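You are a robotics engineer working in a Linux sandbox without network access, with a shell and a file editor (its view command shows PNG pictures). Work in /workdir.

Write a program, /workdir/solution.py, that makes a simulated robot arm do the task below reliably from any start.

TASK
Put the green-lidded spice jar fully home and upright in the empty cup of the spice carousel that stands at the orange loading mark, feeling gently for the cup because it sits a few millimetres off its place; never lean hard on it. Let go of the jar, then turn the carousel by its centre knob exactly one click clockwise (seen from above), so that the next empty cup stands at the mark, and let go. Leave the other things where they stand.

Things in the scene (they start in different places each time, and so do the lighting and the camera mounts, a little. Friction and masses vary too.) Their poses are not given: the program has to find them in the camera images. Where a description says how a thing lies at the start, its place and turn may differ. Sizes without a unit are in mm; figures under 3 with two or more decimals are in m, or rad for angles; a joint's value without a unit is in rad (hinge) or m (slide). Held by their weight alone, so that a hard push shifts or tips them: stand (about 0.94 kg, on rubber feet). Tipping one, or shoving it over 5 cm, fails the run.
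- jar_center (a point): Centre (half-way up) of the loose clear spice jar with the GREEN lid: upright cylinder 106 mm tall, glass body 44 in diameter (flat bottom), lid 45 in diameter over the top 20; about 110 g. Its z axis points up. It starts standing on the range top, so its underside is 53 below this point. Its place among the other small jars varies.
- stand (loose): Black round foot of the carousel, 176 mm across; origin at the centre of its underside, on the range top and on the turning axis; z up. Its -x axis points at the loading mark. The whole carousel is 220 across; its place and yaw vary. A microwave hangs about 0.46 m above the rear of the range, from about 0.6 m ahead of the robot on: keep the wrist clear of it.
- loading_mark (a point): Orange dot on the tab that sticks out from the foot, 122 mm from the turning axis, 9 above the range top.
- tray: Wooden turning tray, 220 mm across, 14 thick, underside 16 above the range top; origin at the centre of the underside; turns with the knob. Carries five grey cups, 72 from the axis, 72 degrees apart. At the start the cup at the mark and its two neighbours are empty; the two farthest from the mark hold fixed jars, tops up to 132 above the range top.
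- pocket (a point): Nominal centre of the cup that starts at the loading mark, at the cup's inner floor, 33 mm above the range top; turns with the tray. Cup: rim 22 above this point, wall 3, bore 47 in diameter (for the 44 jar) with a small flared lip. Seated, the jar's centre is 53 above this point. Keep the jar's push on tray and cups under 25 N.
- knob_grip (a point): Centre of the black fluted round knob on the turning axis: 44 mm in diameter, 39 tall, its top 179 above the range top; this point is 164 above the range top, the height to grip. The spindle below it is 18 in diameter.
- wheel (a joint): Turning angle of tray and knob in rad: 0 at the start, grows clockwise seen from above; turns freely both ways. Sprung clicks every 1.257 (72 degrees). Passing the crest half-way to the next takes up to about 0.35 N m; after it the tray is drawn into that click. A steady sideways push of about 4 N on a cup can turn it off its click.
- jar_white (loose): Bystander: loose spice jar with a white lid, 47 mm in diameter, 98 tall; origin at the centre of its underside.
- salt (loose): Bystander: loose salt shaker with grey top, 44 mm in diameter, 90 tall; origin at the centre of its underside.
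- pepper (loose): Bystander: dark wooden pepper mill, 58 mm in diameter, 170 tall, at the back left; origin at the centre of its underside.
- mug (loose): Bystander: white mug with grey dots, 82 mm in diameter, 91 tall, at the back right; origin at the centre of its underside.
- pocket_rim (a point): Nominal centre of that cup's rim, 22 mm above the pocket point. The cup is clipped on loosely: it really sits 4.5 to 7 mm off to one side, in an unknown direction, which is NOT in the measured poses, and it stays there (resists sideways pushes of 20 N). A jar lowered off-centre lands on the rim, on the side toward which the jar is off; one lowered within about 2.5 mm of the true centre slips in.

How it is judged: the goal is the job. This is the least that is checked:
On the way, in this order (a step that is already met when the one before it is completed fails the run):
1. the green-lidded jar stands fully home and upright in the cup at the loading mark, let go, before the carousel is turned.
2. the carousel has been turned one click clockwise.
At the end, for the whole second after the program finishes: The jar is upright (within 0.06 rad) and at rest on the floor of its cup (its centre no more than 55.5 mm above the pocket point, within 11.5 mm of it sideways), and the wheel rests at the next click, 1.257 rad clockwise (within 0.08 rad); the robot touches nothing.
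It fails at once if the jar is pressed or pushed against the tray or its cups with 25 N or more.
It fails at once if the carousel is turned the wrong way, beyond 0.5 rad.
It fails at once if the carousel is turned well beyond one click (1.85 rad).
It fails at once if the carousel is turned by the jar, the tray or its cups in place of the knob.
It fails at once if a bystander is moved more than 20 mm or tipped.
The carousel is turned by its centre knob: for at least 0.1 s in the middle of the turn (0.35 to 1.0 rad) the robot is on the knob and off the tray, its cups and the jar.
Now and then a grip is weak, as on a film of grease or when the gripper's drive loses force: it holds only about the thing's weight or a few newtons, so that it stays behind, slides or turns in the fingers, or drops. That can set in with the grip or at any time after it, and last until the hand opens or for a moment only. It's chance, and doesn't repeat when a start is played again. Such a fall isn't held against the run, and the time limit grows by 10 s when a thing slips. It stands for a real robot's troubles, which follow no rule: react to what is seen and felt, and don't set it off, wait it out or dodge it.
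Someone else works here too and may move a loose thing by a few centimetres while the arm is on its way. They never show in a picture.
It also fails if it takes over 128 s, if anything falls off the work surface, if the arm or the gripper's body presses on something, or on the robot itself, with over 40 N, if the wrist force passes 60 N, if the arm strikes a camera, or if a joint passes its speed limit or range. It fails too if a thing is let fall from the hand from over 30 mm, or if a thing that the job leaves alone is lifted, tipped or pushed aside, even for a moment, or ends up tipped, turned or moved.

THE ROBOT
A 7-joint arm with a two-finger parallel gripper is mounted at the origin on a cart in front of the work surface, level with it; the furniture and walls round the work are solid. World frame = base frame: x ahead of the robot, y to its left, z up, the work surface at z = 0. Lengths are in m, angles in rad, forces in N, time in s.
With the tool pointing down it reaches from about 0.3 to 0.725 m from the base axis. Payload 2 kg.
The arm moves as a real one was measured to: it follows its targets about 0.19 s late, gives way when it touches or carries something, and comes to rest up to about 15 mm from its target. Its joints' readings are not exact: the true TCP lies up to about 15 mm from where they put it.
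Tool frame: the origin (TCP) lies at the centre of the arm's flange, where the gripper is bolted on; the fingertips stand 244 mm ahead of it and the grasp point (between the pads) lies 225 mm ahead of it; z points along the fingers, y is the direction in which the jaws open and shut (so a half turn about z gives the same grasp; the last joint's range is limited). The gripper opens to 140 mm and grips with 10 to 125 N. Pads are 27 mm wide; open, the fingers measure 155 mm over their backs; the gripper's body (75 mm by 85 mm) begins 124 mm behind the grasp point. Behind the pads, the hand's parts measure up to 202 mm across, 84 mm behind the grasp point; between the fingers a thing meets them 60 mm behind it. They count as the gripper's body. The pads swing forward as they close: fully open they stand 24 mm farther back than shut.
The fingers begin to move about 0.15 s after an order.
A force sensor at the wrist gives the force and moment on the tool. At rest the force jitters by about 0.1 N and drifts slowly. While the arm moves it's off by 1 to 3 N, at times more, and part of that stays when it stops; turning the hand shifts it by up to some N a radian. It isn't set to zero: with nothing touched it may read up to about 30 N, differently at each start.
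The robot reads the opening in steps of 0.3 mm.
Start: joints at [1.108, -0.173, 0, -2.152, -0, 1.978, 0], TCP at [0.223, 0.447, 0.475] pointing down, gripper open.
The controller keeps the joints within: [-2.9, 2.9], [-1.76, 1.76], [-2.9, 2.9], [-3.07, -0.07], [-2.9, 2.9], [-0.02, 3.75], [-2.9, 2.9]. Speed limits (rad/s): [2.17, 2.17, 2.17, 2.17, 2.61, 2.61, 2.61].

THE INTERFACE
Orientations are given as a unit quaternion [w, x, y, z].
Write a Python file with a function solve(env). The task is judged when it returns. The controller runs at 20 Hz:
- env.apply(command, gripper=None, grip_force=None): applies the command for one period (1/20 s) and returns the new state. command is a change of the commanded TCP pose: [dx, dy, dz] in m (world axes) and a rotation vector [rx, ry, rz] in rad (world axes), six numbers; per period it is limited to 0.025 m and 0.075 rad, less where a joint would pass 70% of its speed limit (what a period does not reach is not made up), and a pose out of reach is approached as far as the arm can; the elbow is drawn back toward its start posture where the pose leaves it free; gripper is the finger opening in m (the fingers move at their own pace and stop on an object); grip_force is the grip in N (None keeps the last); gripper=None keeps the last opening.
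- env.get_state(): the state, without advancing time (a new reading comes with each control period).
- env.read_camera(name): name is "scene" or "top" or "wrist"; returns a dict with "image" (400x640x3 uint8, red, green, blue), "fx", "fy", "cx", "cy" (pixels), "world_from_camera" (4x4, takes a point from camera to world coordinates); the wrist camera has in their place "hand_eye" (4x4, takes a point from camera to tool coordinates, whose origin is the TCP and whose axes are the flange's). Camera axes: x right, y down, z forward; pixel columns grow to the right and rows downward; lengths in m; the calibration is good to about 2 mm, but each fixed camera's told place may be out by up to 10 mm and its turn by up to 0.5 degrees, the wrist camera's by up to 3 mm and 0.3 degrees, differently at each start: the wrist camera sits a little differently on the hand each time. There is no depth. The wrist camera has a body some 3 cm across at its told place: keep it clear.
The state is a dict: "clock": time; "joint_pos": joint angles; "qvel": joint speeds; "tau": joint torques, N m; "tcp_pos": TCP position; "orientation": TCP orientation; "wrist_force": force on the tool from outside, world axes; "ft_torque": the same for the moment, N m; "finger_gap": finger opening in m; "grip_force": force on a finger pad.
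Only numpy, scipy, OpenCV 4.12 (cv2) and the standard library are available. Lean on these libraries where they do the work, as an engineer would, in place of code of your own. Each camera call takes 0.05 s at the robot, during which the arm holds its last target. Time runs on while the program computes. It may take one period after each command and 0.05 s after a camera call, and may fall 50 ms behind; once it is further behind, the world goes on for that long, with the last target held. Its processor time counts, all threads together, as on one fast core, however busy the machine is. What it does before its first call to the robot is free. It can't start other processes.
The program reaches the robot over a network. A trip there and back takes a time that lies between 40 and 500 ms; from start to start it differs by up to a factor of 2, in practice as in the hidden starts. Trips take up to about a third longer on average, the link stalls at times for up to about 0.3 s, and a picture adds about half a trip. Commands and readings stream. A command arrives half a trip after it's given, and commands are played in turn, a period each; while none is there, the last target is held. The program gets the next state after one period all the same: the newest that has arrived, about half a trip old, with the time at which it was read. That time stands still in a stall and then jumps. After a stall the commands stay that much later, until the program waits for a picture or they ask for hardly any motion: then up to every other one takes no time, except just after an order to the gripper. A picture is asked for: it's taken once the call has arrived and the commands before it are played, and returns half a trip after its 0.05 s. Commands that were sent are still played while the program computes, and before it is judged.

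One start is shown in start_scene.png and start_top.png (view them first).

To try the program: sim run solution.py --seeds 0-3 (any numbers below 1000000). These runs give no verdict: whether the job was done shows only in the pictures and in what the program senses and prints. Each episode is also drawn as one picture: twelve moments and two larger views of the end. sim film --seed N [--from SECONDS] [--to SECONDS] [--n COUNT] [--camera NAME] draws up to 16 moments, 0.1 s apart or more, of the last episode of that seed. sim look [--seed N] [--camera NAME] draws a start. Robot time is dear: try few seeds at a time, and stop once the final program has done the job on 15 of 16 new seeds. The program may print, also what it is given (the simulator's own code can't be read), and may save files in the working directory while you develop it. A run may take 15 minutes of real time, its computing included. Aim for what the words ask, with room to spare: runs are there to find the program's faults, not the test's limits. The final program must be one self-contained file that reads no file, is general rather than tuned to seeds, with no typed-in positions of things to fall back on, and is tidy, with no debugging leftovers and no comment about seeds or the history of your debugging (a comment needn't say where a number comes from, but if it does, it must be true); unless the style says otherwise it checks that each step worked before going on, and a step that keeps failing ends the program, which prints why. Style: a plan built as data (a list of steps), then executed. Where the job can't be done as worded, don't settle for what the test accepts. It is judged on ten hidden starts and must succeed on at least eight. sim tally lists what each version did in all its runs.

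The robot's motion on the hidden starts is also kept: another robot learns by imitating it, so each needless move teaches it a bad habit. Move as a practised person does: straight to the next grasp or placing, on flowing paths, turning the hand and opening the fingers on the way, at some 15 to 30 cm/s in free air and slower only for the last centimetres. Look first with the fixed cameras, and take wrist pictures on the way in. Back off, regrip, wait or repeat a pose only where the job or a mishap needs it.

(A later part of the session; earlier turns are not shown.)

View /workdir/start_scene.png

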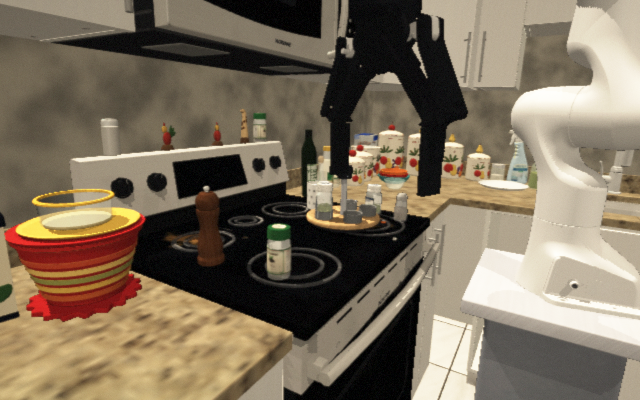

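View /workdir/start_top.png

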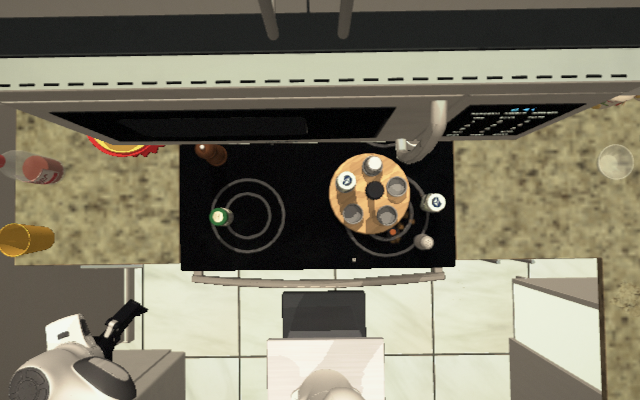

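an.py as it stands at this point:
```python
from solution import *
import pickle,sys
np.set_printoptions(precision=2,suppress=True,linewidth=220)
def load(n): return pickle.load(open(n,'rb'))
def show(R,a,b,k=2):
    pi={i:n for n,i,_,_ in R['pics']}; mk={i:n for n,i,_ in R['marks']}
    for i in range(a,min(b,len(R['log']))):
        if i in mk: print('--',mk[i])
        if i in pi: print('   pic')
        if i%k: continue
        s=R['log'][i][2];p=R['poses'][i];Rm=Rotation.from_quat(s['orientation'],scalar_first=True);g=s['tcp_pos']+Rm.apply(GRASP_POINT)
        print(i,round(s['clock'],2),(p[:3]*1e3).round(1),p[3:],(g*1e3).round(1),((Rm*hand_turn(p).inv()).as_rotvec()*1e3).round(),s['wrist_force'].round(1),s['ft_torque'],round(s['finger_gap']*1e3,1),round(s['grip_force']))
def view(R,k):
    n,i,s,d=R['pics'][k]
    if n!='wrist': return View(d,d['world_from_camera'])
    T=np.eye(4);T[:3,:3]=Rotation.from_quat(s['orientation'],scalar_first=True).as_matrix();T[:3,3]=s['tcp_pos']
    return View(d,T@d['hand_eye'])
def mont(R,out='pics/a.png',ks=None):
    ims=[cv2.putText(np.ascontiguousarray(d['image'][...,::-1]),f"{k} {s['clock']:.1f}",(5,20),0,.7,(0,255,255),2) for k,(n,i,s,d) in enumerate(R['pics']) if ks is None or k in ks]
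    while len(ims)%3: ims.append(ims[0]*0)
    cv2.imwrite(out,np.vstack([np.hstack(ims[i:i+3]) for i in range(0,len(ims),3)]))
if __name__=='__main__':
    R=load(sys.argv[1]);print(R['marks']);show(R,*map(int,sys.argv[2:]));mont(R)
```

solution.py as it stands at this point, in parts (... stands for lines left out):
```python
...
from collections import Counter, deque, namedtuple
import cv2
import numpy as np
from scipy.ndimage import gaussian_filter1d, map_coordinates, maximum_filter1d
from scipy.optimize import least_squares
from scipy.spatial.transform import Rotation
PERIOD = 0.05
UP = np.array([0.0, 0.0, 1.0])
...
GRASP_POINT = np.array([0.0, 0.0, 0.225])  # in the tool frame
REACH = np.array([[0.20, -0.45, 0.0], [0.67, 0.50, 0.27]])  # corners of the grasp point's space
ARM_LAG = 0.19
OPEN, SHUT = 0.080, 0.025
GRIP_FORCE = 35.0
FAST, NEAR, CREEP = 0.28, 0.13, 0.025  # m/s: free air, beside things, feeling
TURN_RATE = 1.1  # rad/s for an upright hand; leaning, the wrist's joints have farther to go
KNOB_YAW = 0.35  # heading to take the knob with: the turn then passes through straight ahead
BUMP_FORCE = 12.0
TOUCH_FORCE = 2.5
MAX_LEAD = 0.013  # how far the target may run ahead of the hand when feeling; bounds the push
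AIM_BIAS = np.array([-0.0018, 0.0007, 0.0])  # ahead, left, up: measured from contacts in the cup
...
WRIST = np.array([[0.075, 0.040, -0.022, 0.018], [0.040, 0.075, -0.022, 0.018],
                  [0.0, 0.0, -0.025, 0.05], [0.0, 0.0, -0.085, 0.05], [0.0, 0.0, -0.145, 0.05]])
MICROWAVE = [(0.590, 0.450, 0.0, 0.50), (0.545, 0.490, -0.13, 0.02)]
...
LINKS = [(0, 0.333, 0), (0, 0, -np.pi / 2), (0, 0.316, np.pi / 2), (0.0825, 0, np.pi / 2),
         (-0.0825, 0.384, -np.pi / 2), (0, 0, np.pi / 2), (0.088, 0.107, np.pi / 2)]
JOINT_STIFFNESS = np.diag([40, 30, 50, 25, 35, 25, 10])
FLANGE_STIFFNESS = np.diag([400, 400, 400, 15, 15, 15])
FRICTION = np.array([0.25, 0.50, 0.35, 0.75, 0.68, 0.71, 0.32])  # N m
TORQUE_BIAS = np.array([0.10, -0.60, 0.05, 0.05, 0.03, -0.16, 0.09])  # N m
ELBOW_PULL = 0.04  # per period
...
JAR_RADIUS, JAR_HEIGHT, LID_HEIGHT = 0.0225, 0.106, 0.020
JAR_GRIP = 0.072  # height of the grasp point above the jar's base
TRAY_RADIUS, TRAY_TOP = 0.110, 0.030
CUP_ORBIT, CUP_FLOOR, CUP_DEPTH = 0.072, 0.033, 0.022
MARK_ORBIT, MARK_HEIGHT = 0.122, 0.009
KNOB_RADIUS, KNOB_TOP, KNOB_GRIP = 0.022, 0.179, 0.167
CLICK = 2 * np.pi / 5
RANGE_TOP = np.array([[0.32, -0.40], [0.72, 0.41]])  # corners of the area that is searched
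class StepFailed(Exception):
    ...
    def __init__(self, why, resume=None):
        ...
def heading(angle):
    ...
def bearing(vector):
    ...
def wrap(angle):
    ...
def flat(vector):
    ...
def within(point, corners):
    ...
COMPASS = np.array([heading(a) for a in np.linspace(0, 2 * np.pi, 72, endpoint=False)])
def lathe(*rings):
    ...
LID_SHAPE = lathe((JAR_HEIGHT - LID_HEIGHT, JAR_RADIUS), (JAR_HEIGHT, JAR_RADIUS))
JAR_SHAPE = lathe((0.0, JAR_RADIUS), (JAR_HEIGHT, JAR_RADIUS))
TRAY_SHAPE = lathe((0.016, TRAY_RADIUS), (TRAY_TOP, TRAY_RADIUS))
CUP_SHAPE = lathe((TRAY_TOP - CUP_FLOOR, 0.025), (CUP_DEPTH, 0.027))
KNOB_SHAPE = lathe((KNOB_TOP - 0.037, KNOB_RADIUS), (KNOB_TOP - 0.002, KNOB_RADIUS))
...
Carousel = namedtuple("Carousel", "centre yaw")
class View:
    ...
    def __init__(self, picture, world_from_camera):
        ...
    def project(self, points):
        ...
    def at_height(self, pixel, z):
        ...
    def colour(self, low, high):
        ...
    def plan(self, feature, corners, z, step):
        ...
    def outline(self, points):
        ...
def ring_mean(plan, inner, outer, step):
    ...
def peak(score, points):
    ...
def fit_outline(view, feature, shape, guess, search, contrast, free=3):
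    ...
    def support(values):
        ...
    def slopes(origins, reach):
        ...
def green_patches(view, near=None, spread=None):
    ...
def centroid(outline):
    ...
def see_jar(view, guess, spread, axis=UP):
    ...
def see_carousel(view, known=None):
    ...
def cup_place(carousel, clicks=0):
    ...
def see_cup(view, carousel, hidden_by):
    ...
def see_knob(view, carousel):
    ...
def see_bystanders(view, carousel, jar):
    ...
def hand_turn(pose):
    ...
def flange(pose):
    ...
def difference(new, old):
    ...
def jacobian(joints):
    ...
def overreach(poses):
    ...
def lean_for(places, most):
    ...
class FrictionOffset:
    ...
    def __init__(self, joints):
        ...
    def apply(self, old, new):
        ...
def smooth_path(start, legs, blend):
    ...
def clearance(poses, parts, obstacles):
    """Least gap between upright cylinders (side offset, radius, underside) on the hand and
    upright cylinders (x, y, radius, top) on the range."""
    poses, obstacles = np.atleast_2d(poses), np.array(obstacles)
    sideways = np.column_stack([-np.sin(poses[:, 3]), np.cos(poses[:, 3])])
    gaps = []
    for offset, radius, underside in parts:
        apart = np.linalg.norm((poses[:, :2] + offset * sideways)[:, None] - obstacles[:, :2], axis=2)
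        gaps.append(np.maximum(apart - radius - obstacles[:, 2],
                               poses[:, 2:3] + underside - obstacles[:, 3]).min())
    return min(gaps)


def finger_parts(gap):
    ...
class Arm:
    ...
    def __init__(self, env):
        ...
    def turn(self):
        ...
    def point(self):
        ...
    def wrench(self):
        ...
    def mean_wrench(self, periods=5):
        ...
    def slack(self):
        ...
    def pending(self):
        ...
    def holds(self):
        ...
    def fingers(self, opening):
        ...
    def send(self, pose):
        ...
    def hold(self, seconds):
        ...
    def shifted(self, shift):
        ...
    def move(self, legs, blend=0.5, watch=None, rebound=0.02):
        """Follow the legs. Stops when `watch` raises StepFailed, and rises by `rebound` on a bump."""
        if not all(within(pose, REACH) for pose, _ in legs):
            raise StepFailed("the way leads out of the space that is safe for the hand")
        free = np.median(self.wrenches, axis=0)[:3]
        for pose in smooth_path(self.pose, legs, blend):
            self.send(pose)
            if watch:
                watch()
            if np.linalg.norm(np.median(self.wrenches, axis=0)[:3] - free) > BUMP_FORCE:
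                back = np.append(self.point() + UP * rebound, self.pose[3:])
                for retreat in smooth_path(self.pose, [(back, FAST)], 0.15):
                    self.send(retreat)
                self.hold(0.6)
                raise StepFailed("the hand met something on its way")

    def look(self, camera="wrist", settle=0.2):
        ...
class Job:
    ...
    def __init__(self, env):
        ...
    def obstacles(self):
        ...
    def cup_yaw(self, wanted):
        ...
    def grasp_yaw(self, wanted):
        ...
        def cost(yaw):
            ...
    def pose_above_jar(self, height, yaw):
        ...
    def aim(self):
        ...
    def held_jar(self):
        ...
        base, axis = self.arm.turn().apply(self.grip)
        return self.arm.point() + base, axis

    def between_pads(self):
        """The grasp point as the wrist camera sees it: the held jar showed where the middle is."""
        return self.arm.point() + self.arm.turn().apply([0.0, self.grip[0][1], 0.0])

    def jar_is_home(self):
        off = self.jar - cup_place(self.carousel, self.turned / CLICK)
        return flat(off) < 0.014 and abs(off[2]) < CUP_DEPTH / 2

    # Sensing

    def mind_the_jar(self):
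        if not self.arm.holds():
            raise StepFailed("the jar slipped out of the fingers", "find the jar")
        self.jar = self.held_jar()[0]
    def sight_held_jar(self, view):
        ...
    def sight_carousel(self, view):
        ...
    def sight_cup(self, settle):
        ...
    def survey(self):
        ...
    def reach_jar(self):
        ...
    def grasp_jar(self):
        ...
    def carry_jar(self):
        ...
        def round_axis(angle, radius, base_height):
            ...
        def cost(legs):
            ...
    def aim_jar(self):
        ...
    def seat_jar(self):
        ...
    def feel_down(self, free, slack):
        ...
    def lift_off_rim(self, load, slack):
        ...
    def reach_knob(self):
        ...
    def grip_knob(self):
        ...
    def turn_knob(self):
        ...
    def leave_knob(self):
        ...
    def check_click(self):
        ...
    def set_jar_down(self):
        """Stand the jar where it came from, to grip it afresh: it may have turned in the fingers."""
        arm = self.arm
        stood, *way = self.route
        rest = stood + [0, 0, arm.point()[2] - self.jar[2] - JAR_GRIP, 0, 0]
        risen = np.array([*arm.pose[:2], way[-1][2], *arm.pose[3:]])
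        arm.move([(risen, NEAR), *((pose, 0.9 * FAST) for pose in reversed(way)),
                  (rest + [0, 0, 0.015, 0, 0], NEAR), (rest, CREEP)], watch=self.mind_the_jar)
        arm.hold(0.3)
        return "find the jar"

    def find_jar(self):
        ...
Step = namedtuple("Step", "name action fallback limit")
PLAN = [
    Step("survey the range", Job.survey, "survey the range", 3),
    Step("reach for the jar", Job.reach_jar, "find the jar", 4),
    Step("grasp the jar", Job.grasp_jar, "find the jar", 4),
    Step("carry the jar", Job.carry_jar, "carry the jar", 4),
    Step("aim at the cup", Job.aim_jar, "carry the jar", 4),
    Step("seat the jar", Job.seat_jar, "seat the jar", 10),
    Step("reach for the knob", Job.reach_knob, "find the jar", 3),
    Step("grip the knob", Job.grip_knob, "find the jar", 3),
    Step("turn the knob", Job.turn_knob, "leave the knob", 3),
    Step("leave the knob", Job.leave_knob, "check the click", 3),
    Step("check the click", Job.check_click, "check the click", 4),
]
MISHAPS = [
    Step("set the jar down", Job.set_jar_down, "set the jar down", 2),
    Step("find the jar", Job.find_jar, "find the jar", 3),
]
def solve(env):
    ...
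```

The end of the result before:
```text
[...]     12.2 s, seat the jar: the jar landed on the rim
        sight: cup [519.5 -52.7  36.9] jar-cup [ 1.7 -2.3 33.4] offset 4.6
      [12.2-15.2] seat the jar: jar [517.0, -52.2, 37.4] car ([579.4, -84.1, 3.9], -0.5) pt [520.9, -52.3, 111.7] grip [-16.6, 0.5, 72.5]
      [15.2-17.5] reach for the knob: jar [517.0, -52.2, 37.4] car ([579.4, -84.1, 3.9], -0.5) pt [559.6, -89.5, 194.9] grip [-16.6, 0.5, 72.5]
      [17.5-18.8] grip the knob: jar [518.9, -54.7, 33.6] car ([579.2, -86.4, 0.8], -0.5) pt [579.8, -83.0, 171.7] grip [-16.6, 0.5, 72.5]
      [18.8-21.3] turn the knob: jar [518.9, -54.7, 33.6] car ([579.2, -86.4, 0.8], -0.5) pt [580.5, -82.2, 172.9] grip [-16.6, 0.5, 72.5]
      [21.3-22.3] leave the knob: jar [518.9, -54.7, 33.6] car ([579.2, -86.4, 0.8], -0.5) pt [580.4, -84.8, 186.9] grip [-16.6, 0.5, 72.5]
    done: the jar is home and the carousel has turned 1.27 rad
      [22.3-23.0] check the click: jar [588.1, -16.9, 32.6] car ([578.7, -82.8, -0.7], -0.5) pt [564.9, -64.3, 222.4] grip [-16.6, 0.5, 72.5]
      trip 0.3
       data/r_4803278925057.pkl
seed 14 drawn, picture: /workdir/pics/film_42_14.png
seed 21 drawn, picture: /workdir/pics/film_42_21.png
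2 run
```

```bash
cd /workdir && mv data/r_* old/; awk 'length>100{print FILENAME":"FNR": "length}' solution.py; python -m pyflakes solution.py 2>&1 | head; python - <<'E'
import re,ast
s=open('solution.py').read()
t=ast.parse(s)
names=[n.id for n in ast.walk(t) if isinstance(n,ast.Name) and isinstance(n.ctx,ast.Store) and n.id.isupper()]+[n.name for n in ast.walk(t) if isinstance(n,ast.FunctionDef)]
print([n for n in set(names) if len(re.findall(r'\b'+n+r'\b',s))<2])
E
diff old/sol_v3.py solution.py
```

```text
solution.py:353: 101
solution.py:412: 102
solution.py:486: 102
solution.py:823: 101
[]
22c22
< REACH = np.array([[0.20, -0.45, 0.0], [0.63, 0.50, 0.27]])  # corners of the grasp point's space
---
> REACH = np.array([[0.20, -0.45, 0.0], [0.67, 0.50, 0.27]])  # corners of the grasp point's space
27c27,28
< TURN_RATE = 1.05
---
> TURN_RATE = 1.1  # rad/s for an upright hand; leaning, the wrist's joints have farther to go
> KNOB_YAW = 0.35  # heading to take the knob with: the turn then passes through straight ahead
32a34,39
> # Balls that enclose the wrist, as centre in the tool frame and radius; and the microwave and its
> # handle, with a margin, as (front, underside, middle y, half width)
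> WRIST = np.array([[0.075, 0.040, -0.022, 0.018], [0.040, 0.075, -0.022, 0.018],
>                   [0.0, 0.0, -0.025, 0.05], [0.0, 0.0, -0.085, 0.05], [0.0, 0.0, -0.145, 0.05]])
> MICROWAVE = [(0.590, 0.450, 0.0, 0.50), (0.545, 0.490, -0.13, 0.02)]
> 
50c57
< RANGE_TOP = np.array([[0.34, -0.38], [0.72, 0.39]])  # corners of the area that is searched
---
> RANGE_TOP = np.array([[0.32, -0.40], [0.72, 0.41]])  # corners of the area that is searched
250a258,260
>     # Part of an outline tells its distance poorly, so the known height is corrected only a little.
>     height = np.clip(centre[2], floor - 0.004, floor + 0.004) + TRAY_TOP
>     centre = view.at_height(view.project(centre + UP * TRAY_TOP), height) - UP * TRAY_TOP
311c321
<     return Rotation.from_euler("ZYX", [pose[3], -pose[4], np.pi])
---
>     return Rotation.from_euler("ZY", pose[..., 3:] * [1, -1]) * Rotation.from_euler("x", np.pi)
336,338c346,360
< def lean_for(place, most):
<     """Enough lean to keep the wrist in front of the microwave and its handle."""
<     return np.clip((place[0] - 0.42) / 0.40, 0.18, most)
---
> def overreach(poses):
>     """How far each pose must come back toward the robot for the wrist to clear the microwave."""
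>     turns, excess = hand_turn(poses), np.zeros(len(poses))
>     for *centre, radius in WRIST:
>         x, y, z = (poses[:, :3] + turns.apply(centre - GRASP_POINT)).T
>         for front, underside, middle, half_width in MICROWAVE:
>             aside = np.maximum(underside - z, np.abs(y - middle) - half_width)
>             excess = np.maximum(excess, x + radius - front - 2 * np.maximum(aside - 0.6 * radius, 0))
>     return excess
> 
> 
> def lean_for(places, most):
>     """The least lean at which the wrist clears the microwave at all the places [x, y, z, yaw]."""
>     leans = np.arange(0.18, most, 0.02)
>     return min(leans, key=lambda lean: overreach(np.insert(places, 4, lean, axis=1)).max())
368c390,391
<     """One pose per period along straight legs of (pose, speed), blended into one flowing move."""
---
>     """One pose per period along straight legs of (pose, speed), bent round the microwave and
>     blended into one flowing move."""
372c395
<                            np.linalg.norm(steps[:, 3:], axis=1) / TURN_RATE)
---
>                            np.linalg.norm(steps[:, 3:], axis=1) / TURN_RATE / (1 - knots[1:, 4]))
376,377c399,402
<     return np.column_stack([np.convolve(np.interp(ticks, times, column), window / window.sum(),
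<                                         "valid") for column in knots.T])
---
>     poses = np.column_stack([np.interp(ticks, times, column) for column in knots.T])
>     poses[:, 0] -= overreach(poses) * (ticks > 0)
>     return np.column_stack([np.convolve(column, window / window.sum(), "valid")
>                             for column in poses.T])
506c531
<         self.felt = []  # corrections to the aim, one for each landing on the rim
---
>         self.shifts = []  # corrections to the aim, one for each landing on the rim
517,521d541
<     def knob_yaw(self):
<         """Heading to take the knob with: the turn then passes through straight ahead, and no
<         finger stands over the jar."""
<         return np.clip(self.carousel.yaw + 0.5, 0.25, 0.55)
< 
533a554,560
>     def pose_above_jar(self, height, yaw):
>         """A pose over the jar, with a lean that will also serve for carrying it to the cup."""
>         beside_cup = self.carousel.centre - 0.06 * heading(0.0)
>         lean = lean_for([[*self.jar[:2], 0.165, yaw], [*beside_cup[:2], 0.175, self.cup_yaw(yaw)]],
>                         most=0.33)
>         return np.array([*(self.jar + UP * height), yaw, lean])
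> 
537c564
<         return self.cup + bias + sum(self.felt)
---
>         return self.cup + bias + sum(self.shifts)
596,597c623
<         yaw = self.grasp_yaw(self.cup_yaw(self.knob_yaw()))
<         hover = np.array([*(self.jar + UP * (JAR_HEIGHT + 0.045)), yaw, lean_for(self.jar, 0.28)])
---
>         hover = self.pose_above_jar(JAR_HEIGHT + 0.045, self.grasp_yaw(self.cup_yaw(KNOB_YAW)))
625c651
<         self.route, self.felt = [arm.pose], []
---
>         self.route, self.shifts = [arm.pose], []
672,674c698
<         view = arm.look(settle=0.0)
<         self.sight_held_jar(view)
<         self.sight_carousel(view)
---
>         self.sight_cup(settle=0.0)
678c702
<                              "set the jar down" if len(self.felt) >= 4 else None)
---
>                              "set the jar down" if len(self.shifts) >= 4 else None)
710c734,735
<         """Shift the aim away from the side on which the rim was felt, and take the weight off."""
---
>         """Shift the aim away from the side on which the jar is felt and seen to stand on the rim,
>         and take the weight off."""
713,715c738,740
<         contact = np.array([-moment[1], moment[0], 0.0]) / max(load[2], TOUCH_FORCE)
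<         self.felt.append(-(0.002 + 0.001 * len(self.felt)) * contact
<                          / max(flat(contact), JAR_RADIUS))
---
>         felt = np.array([-moment[1], moment[0], 0.0]) / max(load[2], TOUCH_FORCE)
>         side = felt / max(flat(felt), JAR_RADIUS) + (self.jar - self.cup) / 0.005
>         self.shifts.append(-0.003 * heading(bearing(side)))
721,723c746,750
<         arm, centre = self.arm, self.carousel.centre
<         knob = centre + UP * KNOB_GRIP + arm.point() - self.between_pads()
<         start, end = arm.pose, np.array([*knob, self.knob_yaw(), lean_for(centre, 0.36)])
---
>         arm = self.arm
>         knob = self.carousel.centre + UP * KNOB_GRIP + arm.point() - self.between_pads()
>         lean = lean_for([[*knob + UP * 0.008, yaw] for yaw in KNOB_YAW - np.linspace(0, CLICK, 5)],
>                         most=0.6)
>         start, end = arm.pose, np.array([*knob, KNOB_YAW, lean])
745a773
>         sideways = heading(arm.pose[3] + np.pi / 2)
748c776
<             arm.send(arm.shifted(miss / 5))
---
>             arm.send(arm.shifted(sideways * (miss @ sideways) / 5))
756a785
>         """Turn about the place where the hand has come to rest, so as not to drag the stand."""
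758,759c787,789
<         turned = np.array([*arm.point(), arm.pose[3] - (CLICK - self.turned), arm.pose[4]])
<         arm.move([(turned, NEAR)], rebound=0.0)
---
>         resting = np.append(arm.point(), arm.pose[3:])
>         turned = resting - [0, 0, 0, CLICK - self.turned, 0]
>         arm.move([(resting, NEAR), (turned, NEAR)], rebound=0.0)
809,810c839
<         over = np.array([min(self.jar[0], 0.53), self.jar[1], KNOB_TOP + 0.035, arm.pose[3],
<                          lean_for(self.jar, 0.28)])
---
>         over = self.pose_above_jar(KNOB_TOP + 0.035 - self.jar[2], arm.pose[3])
```

```bash
cd /workdir && sed -n '353p;412p;486p;823p' solution.py && python - <<'E'
s=open('solution.py').read()
def rep(a,b):
    global s
    assert s.count(a)==1,(s.count(a),a)
    s=s.replace(a,b)
rep('''            aside = np.maximum(underside - z, np.abs(y - middle) - half_width)
            excess = np.maximum(excess, x + radius - front - 2 * np.maximum(aside - 0.6 * radius, 0))
''','''            aside = np.maximum(underside - z, np.abs(y - middle) - half_width) - 0.6 * radius
            excess = np.maximum(excess, x + radius - front - 2 * np.maximum(aside, 0))
''')
rep('''        apart = np.linalg.norm((poses[:, :2] + offset * sideways)[:, None] - obstacles[:, :2], axis=2)
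''','''        centres = poses[:, :2] + offset * sideways
        apart = np.linalg.norm(centres[:, None] - obstacles[:, :2], axis=2)
''')
rep('"""Follow the legs. Stops when `watch` raises StepFailed, and rises by `rebound` on a bump."""','"""Follow the legs; stop if `watch` raises StepFailed, and rise by `rebound` on a bump."""')
rep('"""Stand the jar where it came from, to grip it afresh: it may have turned in the fingers."""','"""Stand the jar where it came from, to grip it afresh: it may have turned in the hand."""')
rep("self.carousel.centre - 0.06 * heading(0.0)","self.carousel.centre - [0.06, 0.0, 0.0]")
rep("# Balls that enclose the wrist,","# Balls that stand for the wrist,")
open('solution.py','w').write(s)
E
awk 'length>100{print FILENAME":"FNR": "length}' solution.py; cp solution.py old/sol_v4.py; sim run solution.py --seeds 100-107 > fin1.txt 2>&1; cat fin1.txt
```

```text
            excess = np.maximum(excess, x + radius - front - 2 * np.maximum(aside - 0.6 * radius, 0))
        apart = np.linalg.norm((poses[:, :2] + offset * sideways)[:, None] - obstacles[:, :2], axis=2)
        """Follow the legs. Stops when `watch` raises StepFailed, and rises by `rebound` on a bump."""
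        """Stand the jar where it came from, to grip it afresh: it may have turned in the fingers."""
seed 100: ran (22.98 s, 0.19 s of it while the program computed)
  peaks (forces smoothed over 0.04 s; joint_speed as a share of its limit): {'wrist_N': 7.05, 'joint_speed': 0.47}
  printed:
    done: the jar is home and the carousel has turned 1.27 rad
seed 101: ran (21.67 s, 0.07 s of it while the program computed)
  peaks (forces smoothed over 0.04 s; joint_speed as a share of its limit): {'wrist_N': 6.55, 'joint_speed': 0.45}
  printed:
    done: the jar is home and the carousel has turned 1.27 rad
seed 102: ran (22.95 s, 0.11 s of it while the program computed)
  peaks (forces smoothed over 0.04 s; joint_speed as a share of its limit): {'wrist_N': 6.95, 'joint_speed': 0.53}; upsets: ['jar was moved 26 mm at 3.2 s']
  printed:
    done: the jar is home and the carousel has turned 1.26 rad
seed 103: ran (21.77 s, 0.1 s of it while the program computed)
  peaks (forces smoothed over 0.04 s; joint_speed as a share of its limit): {'wrist_N': 7.78, 'joint_speed': 0.45}; upsets: ['jar was moved 18 mm at 3.4 s']
  printed:
    done: the jar is home and the carousel has turned 1.26 rad
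seed 104: ran (23.82 s, 0.05 s of it while the program computed)
  peaks (forces smoothed over 0.04 s; joint_speed as a share of its limit): {'wrist_N': 7.94, 'joint_speed': 0.47}
  printed:
    done: the jar is home and the carousel has turned 1.28 rad
seed 105: ran (18.56 s, 0.05 s of it while the program computed)
  peaks (forces smoothed over 0.04 s; joint_speed as a share of its limit): {'wrist_N': 5.16, 'joint_speed': 0.43}; upsets: ['jar was moved 29 mm at 1.6 s']
  printed:
    done: the jar is home and the carousel has turned 1.28 rad
seed 106: ran (20.68 s, 0.16 s of it while the program computed)
  peaks (forces smoothed over 0.04 s; joint_speed as a share of its limit): {'wrist_N': 7.82, 'joint_speed': 0.45}
  printed:
    done: the jar is home and the carousel has turned 1.27 rad
seed 107: ran (21.2 s)
  peaks (forces smoothed over 0.04 s; joint_speed as a share of its limit): {'wrist_N': 7.3, 'joint_speed': 0.44}
  printed:
    done: the jar is home and the carousel has turned 1.28 rad
seed 100 drawn, picture: /workdir/pics/film_50_100.png
seed 101 drawn, picture: /workdir/pics/film_50_101.png
seed 102 drawn, picture: /workdir/pics/film_50_102.png
seed 103 drawn, picture: /workdir/pics/film_50_103.png
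seed 104 drawn, picture: /workdir/pics/film_50_104.png
seed 105 drawn, picture: /workdir/pics/film_50_105.png
seed 106 drawn, picture: /workdir/pics/film_50_106.png
seed 107 drawn, picture: /workdir/pics/film_50_107.png
8 run
```

```bash
cd /workdir && sim run solution.py --seeds 108-115 > fin2.txt 2>&1; cat fin2.txt; python - <<'E'
import cv2,glob,numpy as np
for name,seeds in (('e1',range(100,108)),('e2',range(108,116))):
    ims=[]
    for s in seeds:
        im=cv2.imread(sorted(glob.glob(f'pics/film_*_{s}.png'))[-1])[675:]
        im=cv2.resize(im,None,fx=.8,fy=.8,interpolation=cv2.INTER_AREA);cv2.putText(im,str(s),(400,30),0,1,(0,255,255),2);ims.append(im)
    cv2.imwrite(f'pics/{name}.png',np.vstack([np.hstack(ims[i:i+2]) for i in range(0,8,2)]))
E
```

View /workdir/pics/e1.png

View /workdir/pics/e2.png

```text
seed 108: ran (21.77 s, 0.11 s of it while the program computed)
  peaks (forces smoothed over 0.04 s; joint_speed as a share of its limit): {'wrist_N': 6.81, 'joint_speed': 0.44}; upsets: ['jar was moved 27 mm at 3.1 s']
  printed:
    done: the jar is home and the carousel has turned 1.26 rad
seed 109: ran (24.06 s, 0.05 s of it while the program computed)
  peaks (forces smoothed over 0.04 s; joint_speed as a share of its limit): {'wrist_N': 7.65, 'joint_speed': 0.43}
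  printed:
    done: the jar is home and the carousel has turned 1.27 rad
seed 110: ran (19.97 s)
  peaks (forces smoothed over 0.04 s; joint_speed as a share of its limit): {'wrist_N': 8.62, 'joint_speed': 0.45}
  printed:
    done: the jar is home and the carousel has turned 1.26 rad
seed 111: ran (20.52 s)
  peaks (forces smoothed over 0.04 s; joint_speed as a share of its limit): {'wrist_N': 6.58, 'joint_speed': 0.45}
  printed:
    done: the jar is home and the carousel has turned 1.27 rad
seed 112: ran (21.2 s, 0.06 s of it while the program computed)
  peaks (forces smoothed over 0.04 s; joint_speed as a share of its limit): {'wrist_N': 5.31, 'joint_speed': 0.48}
  printed:
    done: the jar is home and the carousel has turned 1.26 rad
seed 113: ran (19.47 s, 0.1 s of it while the program computed)
  peaks (forces smoothed over 0.04 s; joint_speed as a share of its limit): {'wrist_N': 6.93, 'joint_speed': 0.45}
  printed:
    done: the jar is home and the carousel has turned 1.27 rad
seed 114: ran (22.51 s)
  peaks (forces smoothed over 0.04 s; joint_speed as a share of its limit): {'wrist_N': 7.59, 'joint_speed': 0.45}
  printed:
    done: the jar is home and the carousel has turned 1.27 rad
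seed 115: ran (24.25 s, 0.21 s of it while the program computed)
  peaks (forces smoothed over 0.04 s; joint_speed as a share of its limit): {'wrist_N': 7.54, 'joint_speed': 0.44}
  printed:
    20.5 s, check the click: the jar does not stand in its cup
    21.4 s, check the click: the jar does not stand in its cup
    22.1 s, check the click: the jar does not stand in its cup
    22.8 s, check the click: the jar does not stand in its cup
    giving up: 'check the click' failed 4 times
seed 108 drawn, picture: /workdir/pics/film_58_108.png
seed 109 drawn, picture: /workdir/pics/film_58_109.png
seed 110 drawn, picture: /workdir/pics/film_58_110.png
seed 111 drawn, picture: /workdir/pics/film_58_111.png
seed 112 drawn, picture: /workdir/pics/film_58_112.png
seed 113 drawn, picture: /workdir/pics/film_58_113.png
seed 114 drawn, picture: /workdir/pics/film_58_114.png
seed 115 drawn, picture: /workdir/pics/film_58_115.png
8 run
```

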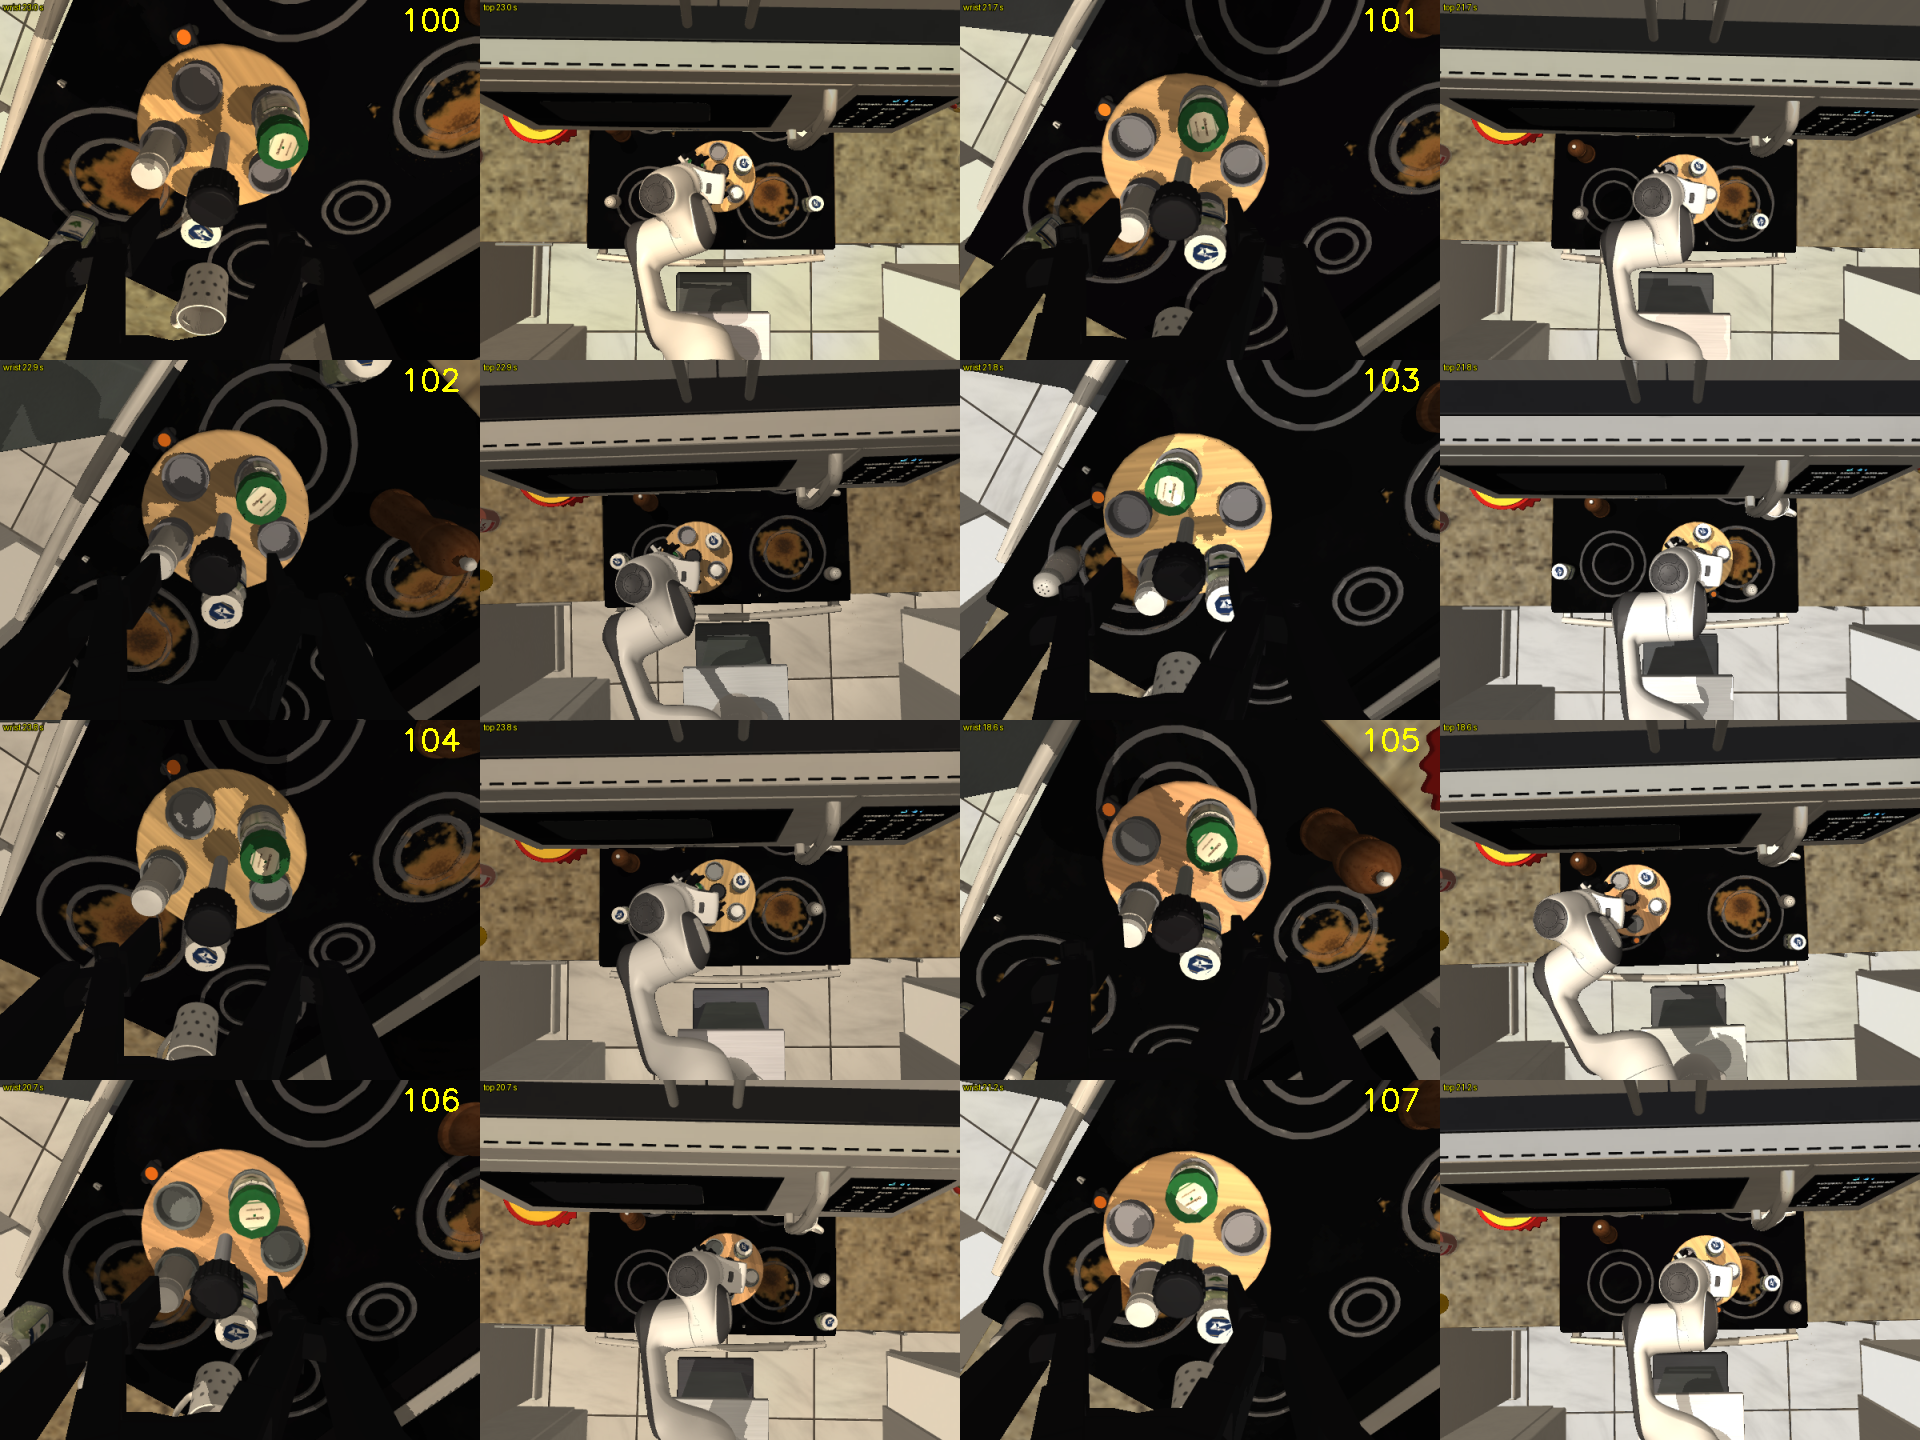

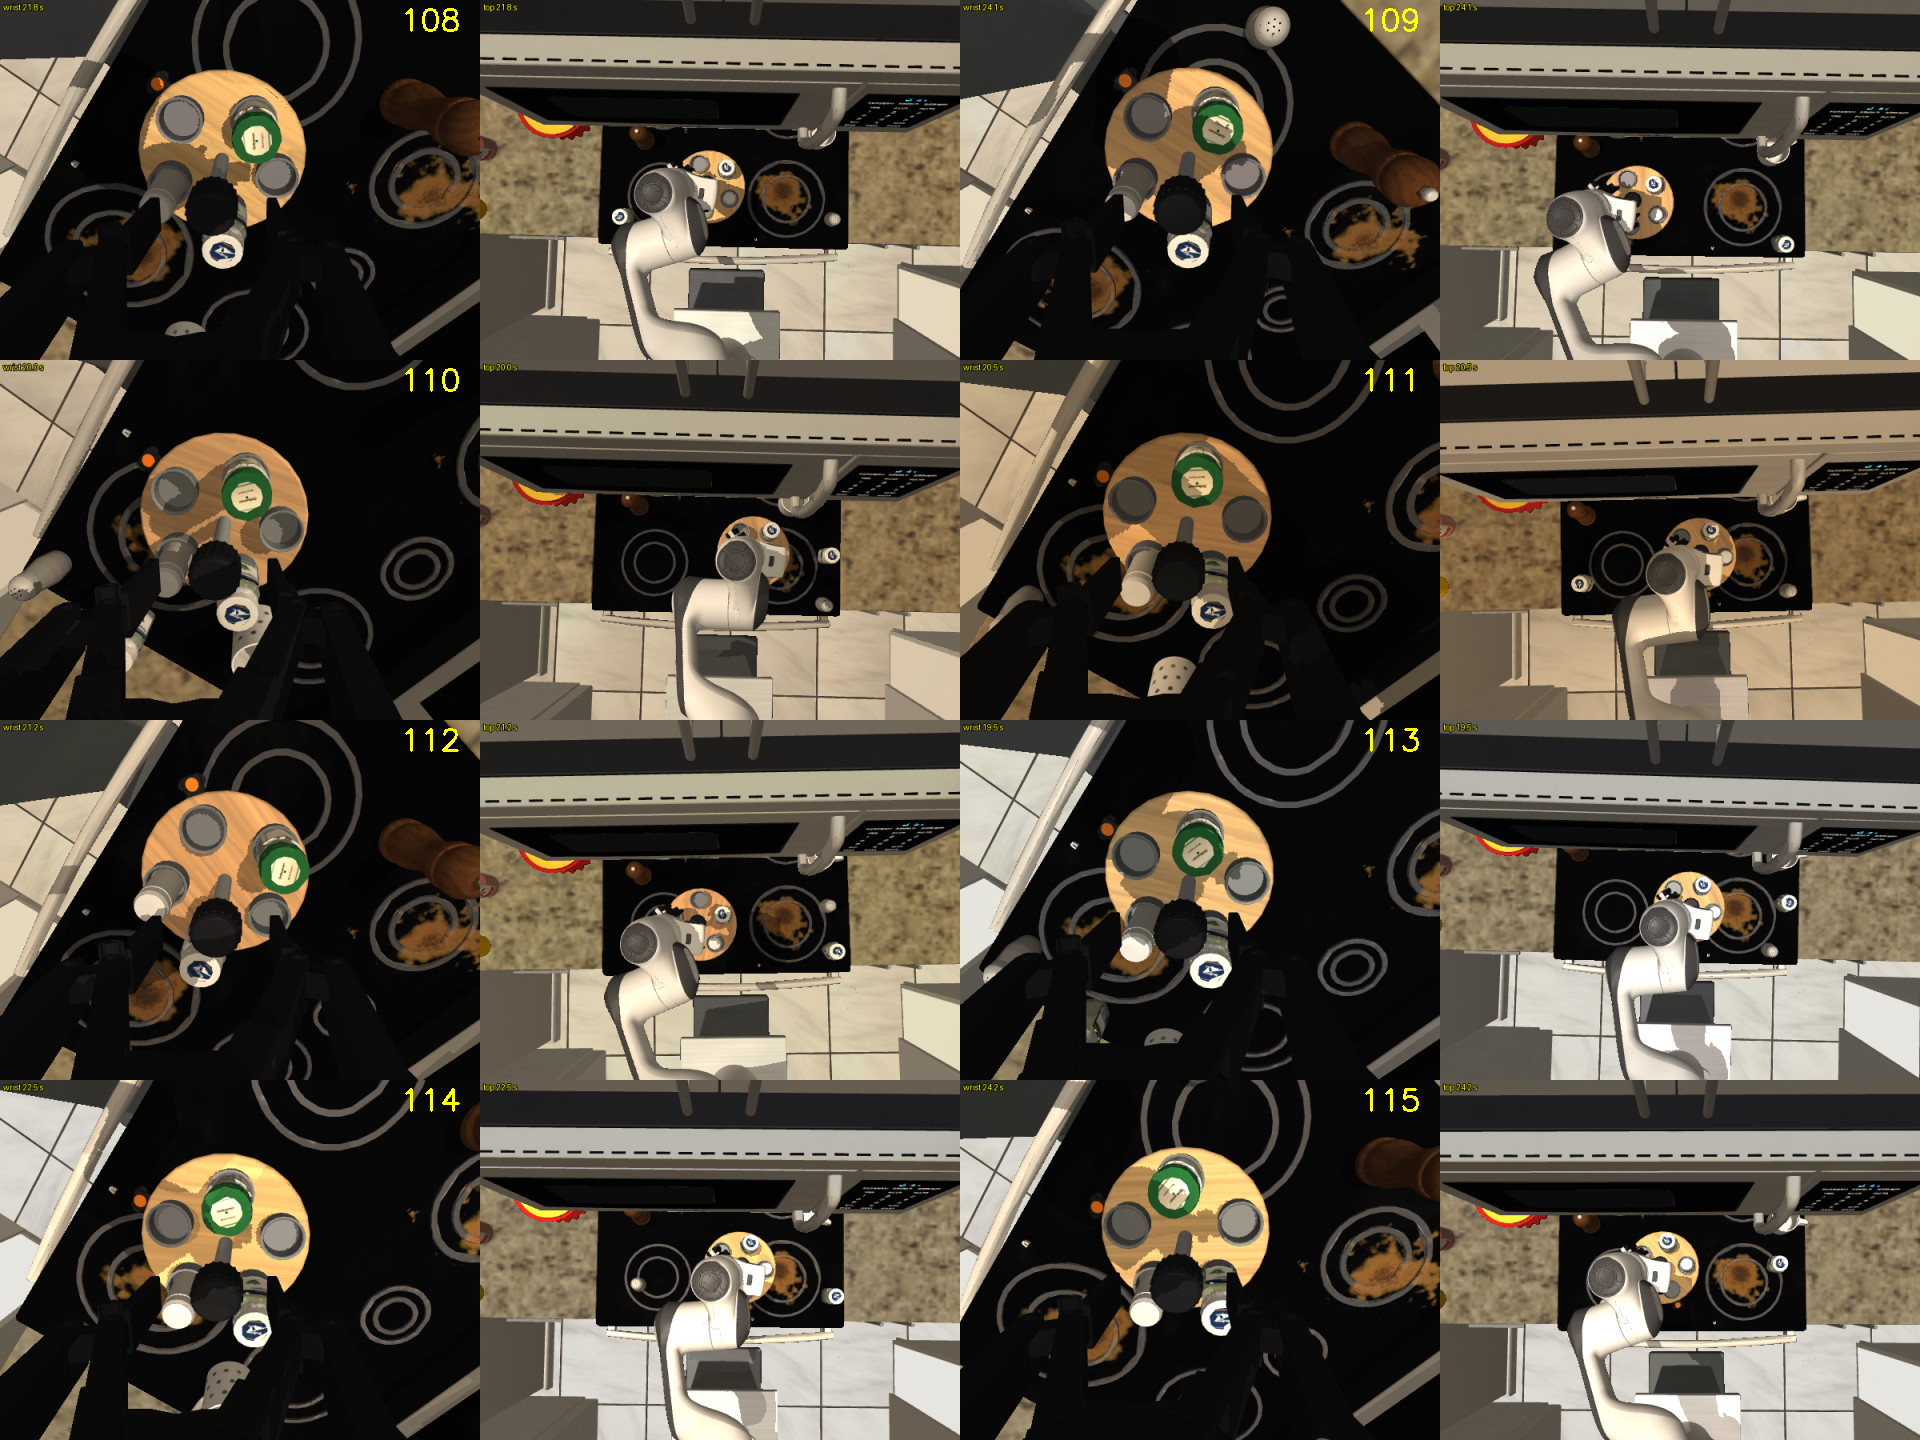

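```bash
cd /workdir && cat solution.py wrap.txt > dev.py && sim run dev.py --seeds 115 > out1.txt 2>&1; cat out1.txt | cut -c1-200; cat > t19.py <<'E'
from an import *
import glob
np.set_printoptions(precision=1,suppress=True,linewidth=220)
def RT(s): return Rotation.from_quat(s['orientation'],scalar_first=True)
def G(s): return s['tcp_pos']+RT(s).apply(GRASP_POINT)
for f in sorted(glob.glob('old/r_[34]*'))+glob.glob('data/r_*'):
    R=load(f);ms=R['marks'];car=see_carousel(view(R,0));o=[]
    for k,p in enumerate(R['pics']):
        m=[m for m,i,_ in ms if i<p[1]]
        if k<3: continue
        v=view(R,k);c=see_carousel(v,car)
        if c is None: continue
        car=c
        if m[-1] in('grip the knob','check the click','take the knob'):
            j=see_jar(v,car.centre+UP*CUP_FLOOR,.12)
            if j is None: continue
            n=0 if 'knob' in m[-1] else 1
            off=j-cup_place(car,n);o.append((m[-1][:5],round(flat(off)*1e3,1),round(off[2]*1e3,1)))
    print(f[-9:-4],np.array(o).tolist())
E
python t19.py
```

```text
seed 115: ran (24.41 s, 0.42 s of it while the program computed)
  peaks (forces smoothed over 0.04 s; joint_speed as a share of its limit): {'wrist_N': 7.49, 'joint_speed': 0.44}
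  printed:
      [0.0-0.5] survey the range: jar [422.6, -228.2, 0.0] cup None car ([527.3, 73.1, 0.0], 0.39) pt [223.5, 447.8, 250.8] grip None
      [0.5-4.4] reach for the jar: jar [432.6, -238.7, -1.6] cup None car ([532.2, 67.8, -1.6], 0.39) pt [423.8, -226.7, 151.8] grip None
      [4.4-6.4] grasp the jar: jar [432.6, -238.7, -1.6] cup None car ([532.2, 67.8, -1.6], 0.39) pt [431.4, -238.4, 69.0] grip [-13.4, 1.1, 68.9]
      [6.4-8.2] carry the jar: jar [469.6, -93.2, 94.7] cup None car ([532.2, 67.8, -1.6], 0.39) pt [470.7, -91.7, 164.9] grip [-13.4, 1.1, 68.9]
        sight: cup [468.9  37.4  27.4] jar-cup [ 17.3 -55.   70.1] offset 4.7
      [8.2-10.0] aim at the cup: jar [477.1, 15.5, 79.5] cup [468.9, 37.4, 27.4] car ([539.8, 66.5, -5.6], 0.39) pt [478.0, 17.1, 149.4] grip [-13.5, 1.1, 68.6]
        sight: cup [468.   38.9  30.2] jar-cup [-0.9 -5.6 30.4] offset 6.5
      [10.0-13.6] seat the jar: jar [467.0, 40.3, 32.5] cup [468.0, 38.9, 30.2] car ([541.0, 67.9, -2.8], 0.38) pt [467.4, 41.6, 102.7] grip [-13.4, 1.1, 68.9]
      [13.6-15.2] reach for the knob: jar [467.0, 40.3, 32.5] cup [468.0, 38.9, 30.2] car ([541.0, 67.9, -2.8], 0.38) pt [512.1, 59.1, 194.2] grip [-13.4, 1.1, 68.9]
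      [15.2-16.6] grip the knob: jar [469.5, 38.2, 26.8] cup [468.0, 38.9, 30.2] car ([541.1, 66.8, -2.9], 0.38) pt [541.1, 68.5, 164.4] grip [-13.4, 1.1, 68.9]
      [16.6-18.7] turn the knob: jar [469.5, 38.2, 26.8] cup [468.0, 38.9, 30.2] car ([541.1, 66.8, -2.9], 0.38) pt [540.8, 70.0, 165.4] grip [-13.4, 1.1, 68.9]
      [18.7-19.7] leave the knob: jar [469.5, 38.2, 26.8] cup [468.0, 38.9, 30.2] car ([541.1, 66.8, -2.9], 0.38) pt [540.8, 66.6, 174.3] grip [-13.4, 1.1, 68.9]
      [19.7-20.5] check the click: jar [489.7, 125.2, 17.8] cup [468.0, 38.9, 30.2] car ([540.6, 69.5, -3.2], 0.38) pt [528.8, 87.3, 217.4] grip [-13.4, 1.1, 68.9]
    20.5 s, check the click: the jar does not stand in its cup
      [20.5-21.4] check the click: jar [489.9, 125.2, 18.7] cup [468.0, 38.9, 30.2] car ([540.9, 69.3, -3.0], 0.38) pt [528.9, 86.6, 217.4] grip [-13.4, 1.1, 68.9]
    21.4 s, check the click: the jar does not stand in its cup
      [21.4-22.1] check the click: jar [489.9, 125.5, 18.6] cup [468.0, 38.9, 30.2] car ([540.9, 69.6, -3.2], 0.38) pt [528.9, 86.2, 217.4] grip [-13.4, 1.1, 68.9]
    22.1 s, check the click: the jar does not stand in its cup
      [22.1-22.9] check the click: jar [489.8, 125.9, 18.5] cup [468.0, 38.9, 30.2] car ([540.8, 69.9, -3.2], 0.38) pt [528.9, 86.2, 217.5] grip [-13.4, 1.1, 68.9]
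    22.9 s, check the click: the jar does not stand in its cup
    giving up: 'check the click' failed 4 times
      trip 0.33
       data/r_5737718976886.pkl
seed 115 drawn, picture: /workdir/pics/film_59_115.png
1 run
79762 [['take ', '3.1', '-0.5'], ['check', '5.7', '-2.9']]
13426 [['take ', '8.2', '1.1'], ['check', '7.7', '-1.4']]
25314 [['take ', '4.3', '-1.8'], ['check', '6.9', '-1.8']]
40786 [['take ', '6.2', '-1.8'], ['take ', '5.8', '-1.6'], ['check', '8.2', '-6.0']]
99764 [['take ', '2.9', '-1.9'], ['check', '6.1', '-1.6']]
36207 [['take ', '8.3', '0.3'], ['check', '7.8', '-1.4']]
22491 [['take ', '7.2', '-1.6'], ['check', '7.5', '-4.4']]
04353 [['take ', '6.6', '-1.8'], ['check', '5.5', '-0.9']]
17251 [['grip ', '5.7', '0.1'], ['check', '85.6', '-1.0'], ['grip ', '6.0', '0.4'], ['check', '7.3', '-1.5']]
42208 [['grip ', '6.7', '-2.4'], ['check', '6.2', '1.7']]
21298 [['grip ', '4.7', '-1.0'], ['check', '6.9', '0.7']]
75338 [['grip ', '7.2', '0.7'], ['check', '3.9', '-0.6']]
66203 [['grip ', '5.8', '-1.0'], ['check', '6.3', '-3.1']]
47119 [['grip ', '8.2', '1.7'], ['check', '8.6', '-3.0']]
85294 [['grip ', '7.5', '2.3'], ['check', '8.7', '-0.1']]
86357 [['grip ', '8.8', '-2.7'], ['check', '6.3', '-7.6']]
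25057 [['grip ', '4.0', '-0.1'], ['check', '6.1', '0.2']]
91464 [['grip ', '7.4', '2.1'], ['check', '8.6', '1.1']]
76886 [['grip ', '5.0', '-3.3'], ['check', '4.8', '-12.1'], ['check', '4.9', '-11.0'], ['check', '5.0', '-11.1'], ['check', '5.0', '-11.4']]
```

```bash
cd /workdir && python - <<'E'
s=open('solution.py').read()
a='''    def jar_is_home(self):
        off = self.jar - cup_place(self.carousel, self.turned / CLICK)
        return flat(off) < 0.014 and abs(off[2]) < CUP_DEPTH / 2
'''
b='''    def jar_is_home(self):
        """On the rim the jar stands a cup's depth too high; seen from afar it reads a bit low."""
        off = self.jar - cup_place(self.carousel, self.turned / CLICK)
        return flat(off) < 0.014 and -CUP_DEPTH < off[2] < CUP_DEPTH / 2
'''
assert s.count(a)==1
open('solution.py','w').write(s.replace(a,b))
E
awk 'length>100' solution.py; sim run solution.py --seeds 116-123 > fin3.txt 2>&1; grep -v "printed\|drawn" fin3.txt | sed 's/(forces smoothed[^)]*)//'
```

```text
seed 116: ran (25.77 s, 0.18 s of it while the program computed)
  peaks : {'wrist_N': 5.8, 'joint_speed': 0.43}
    6.8 s, carry the jar: the jar slipped out of the fingers
    done: the jar is home and the carousel has turned 1.26 rad
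seed 117: ran (23.67 s)
  peaks : {'wrist_N': 7.31, 'joint_speed': 0.45}; upsets: ['jar was moved 29 mm at 1.5 s']
    5.6 s, carry the jar: the jar slipped out of the fingers
    done: the jar is home and the carousel has turned 1.27 rad
seed 118: ran (20.98 s, 0.07 s of it while the program computed)
  peaks : {'wrist_N': 7.21, 'joint_speed': 0.47}; upsets: ['jar was moved 15 mm at 1.9 s']
    done: the jar is home and the carousel has turned 1.27 rad
seed 119: ran (22.57 s)
  peaks : {'wrist_N': 7.36, 'joint_speed': 0.46}; upsets: ['jar was moved 27 mm at 3.7 s']
    done: the jar is home and the carousel has turned 1.27 rad
seed 120: ran (20.56 s, 0.1 s of it while the program computed)
  peaks : {'wrist_N': 7.39, 'joint_speed': 0.45}
    done: the jar is home and the carousel has turned 1.28 rad
seed 121: ran (20.98 s)
  peaks : {'wrist_N': 6.21, 'joint_speed': 0.45}; upsets: ['jar was moved 15 mm at 3.4 s']
    done: the jar is home and the carousel has turned 1.28 rad
seed 122: ran (23.98 s, 0.23 s of it while the program computed)
  peaks : {'wrist_N': 7.13, 'joint_speed': 0.48}; upsets: ['jar was moved 25 mm at 3.9 s']
    done: the jar is home and the carousel has turned 1.26 rad
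seed 123: ran (21.02 s, 0.06 s of it while the program computed)
  peaks : {'wrist_N': 8.89, 'joint_speed': 0.47}; upsets: ['jar was moved 18 mm at 1.6 s']
    done: the jar is home and the carousel has turned 1.27 rad
8 run
```

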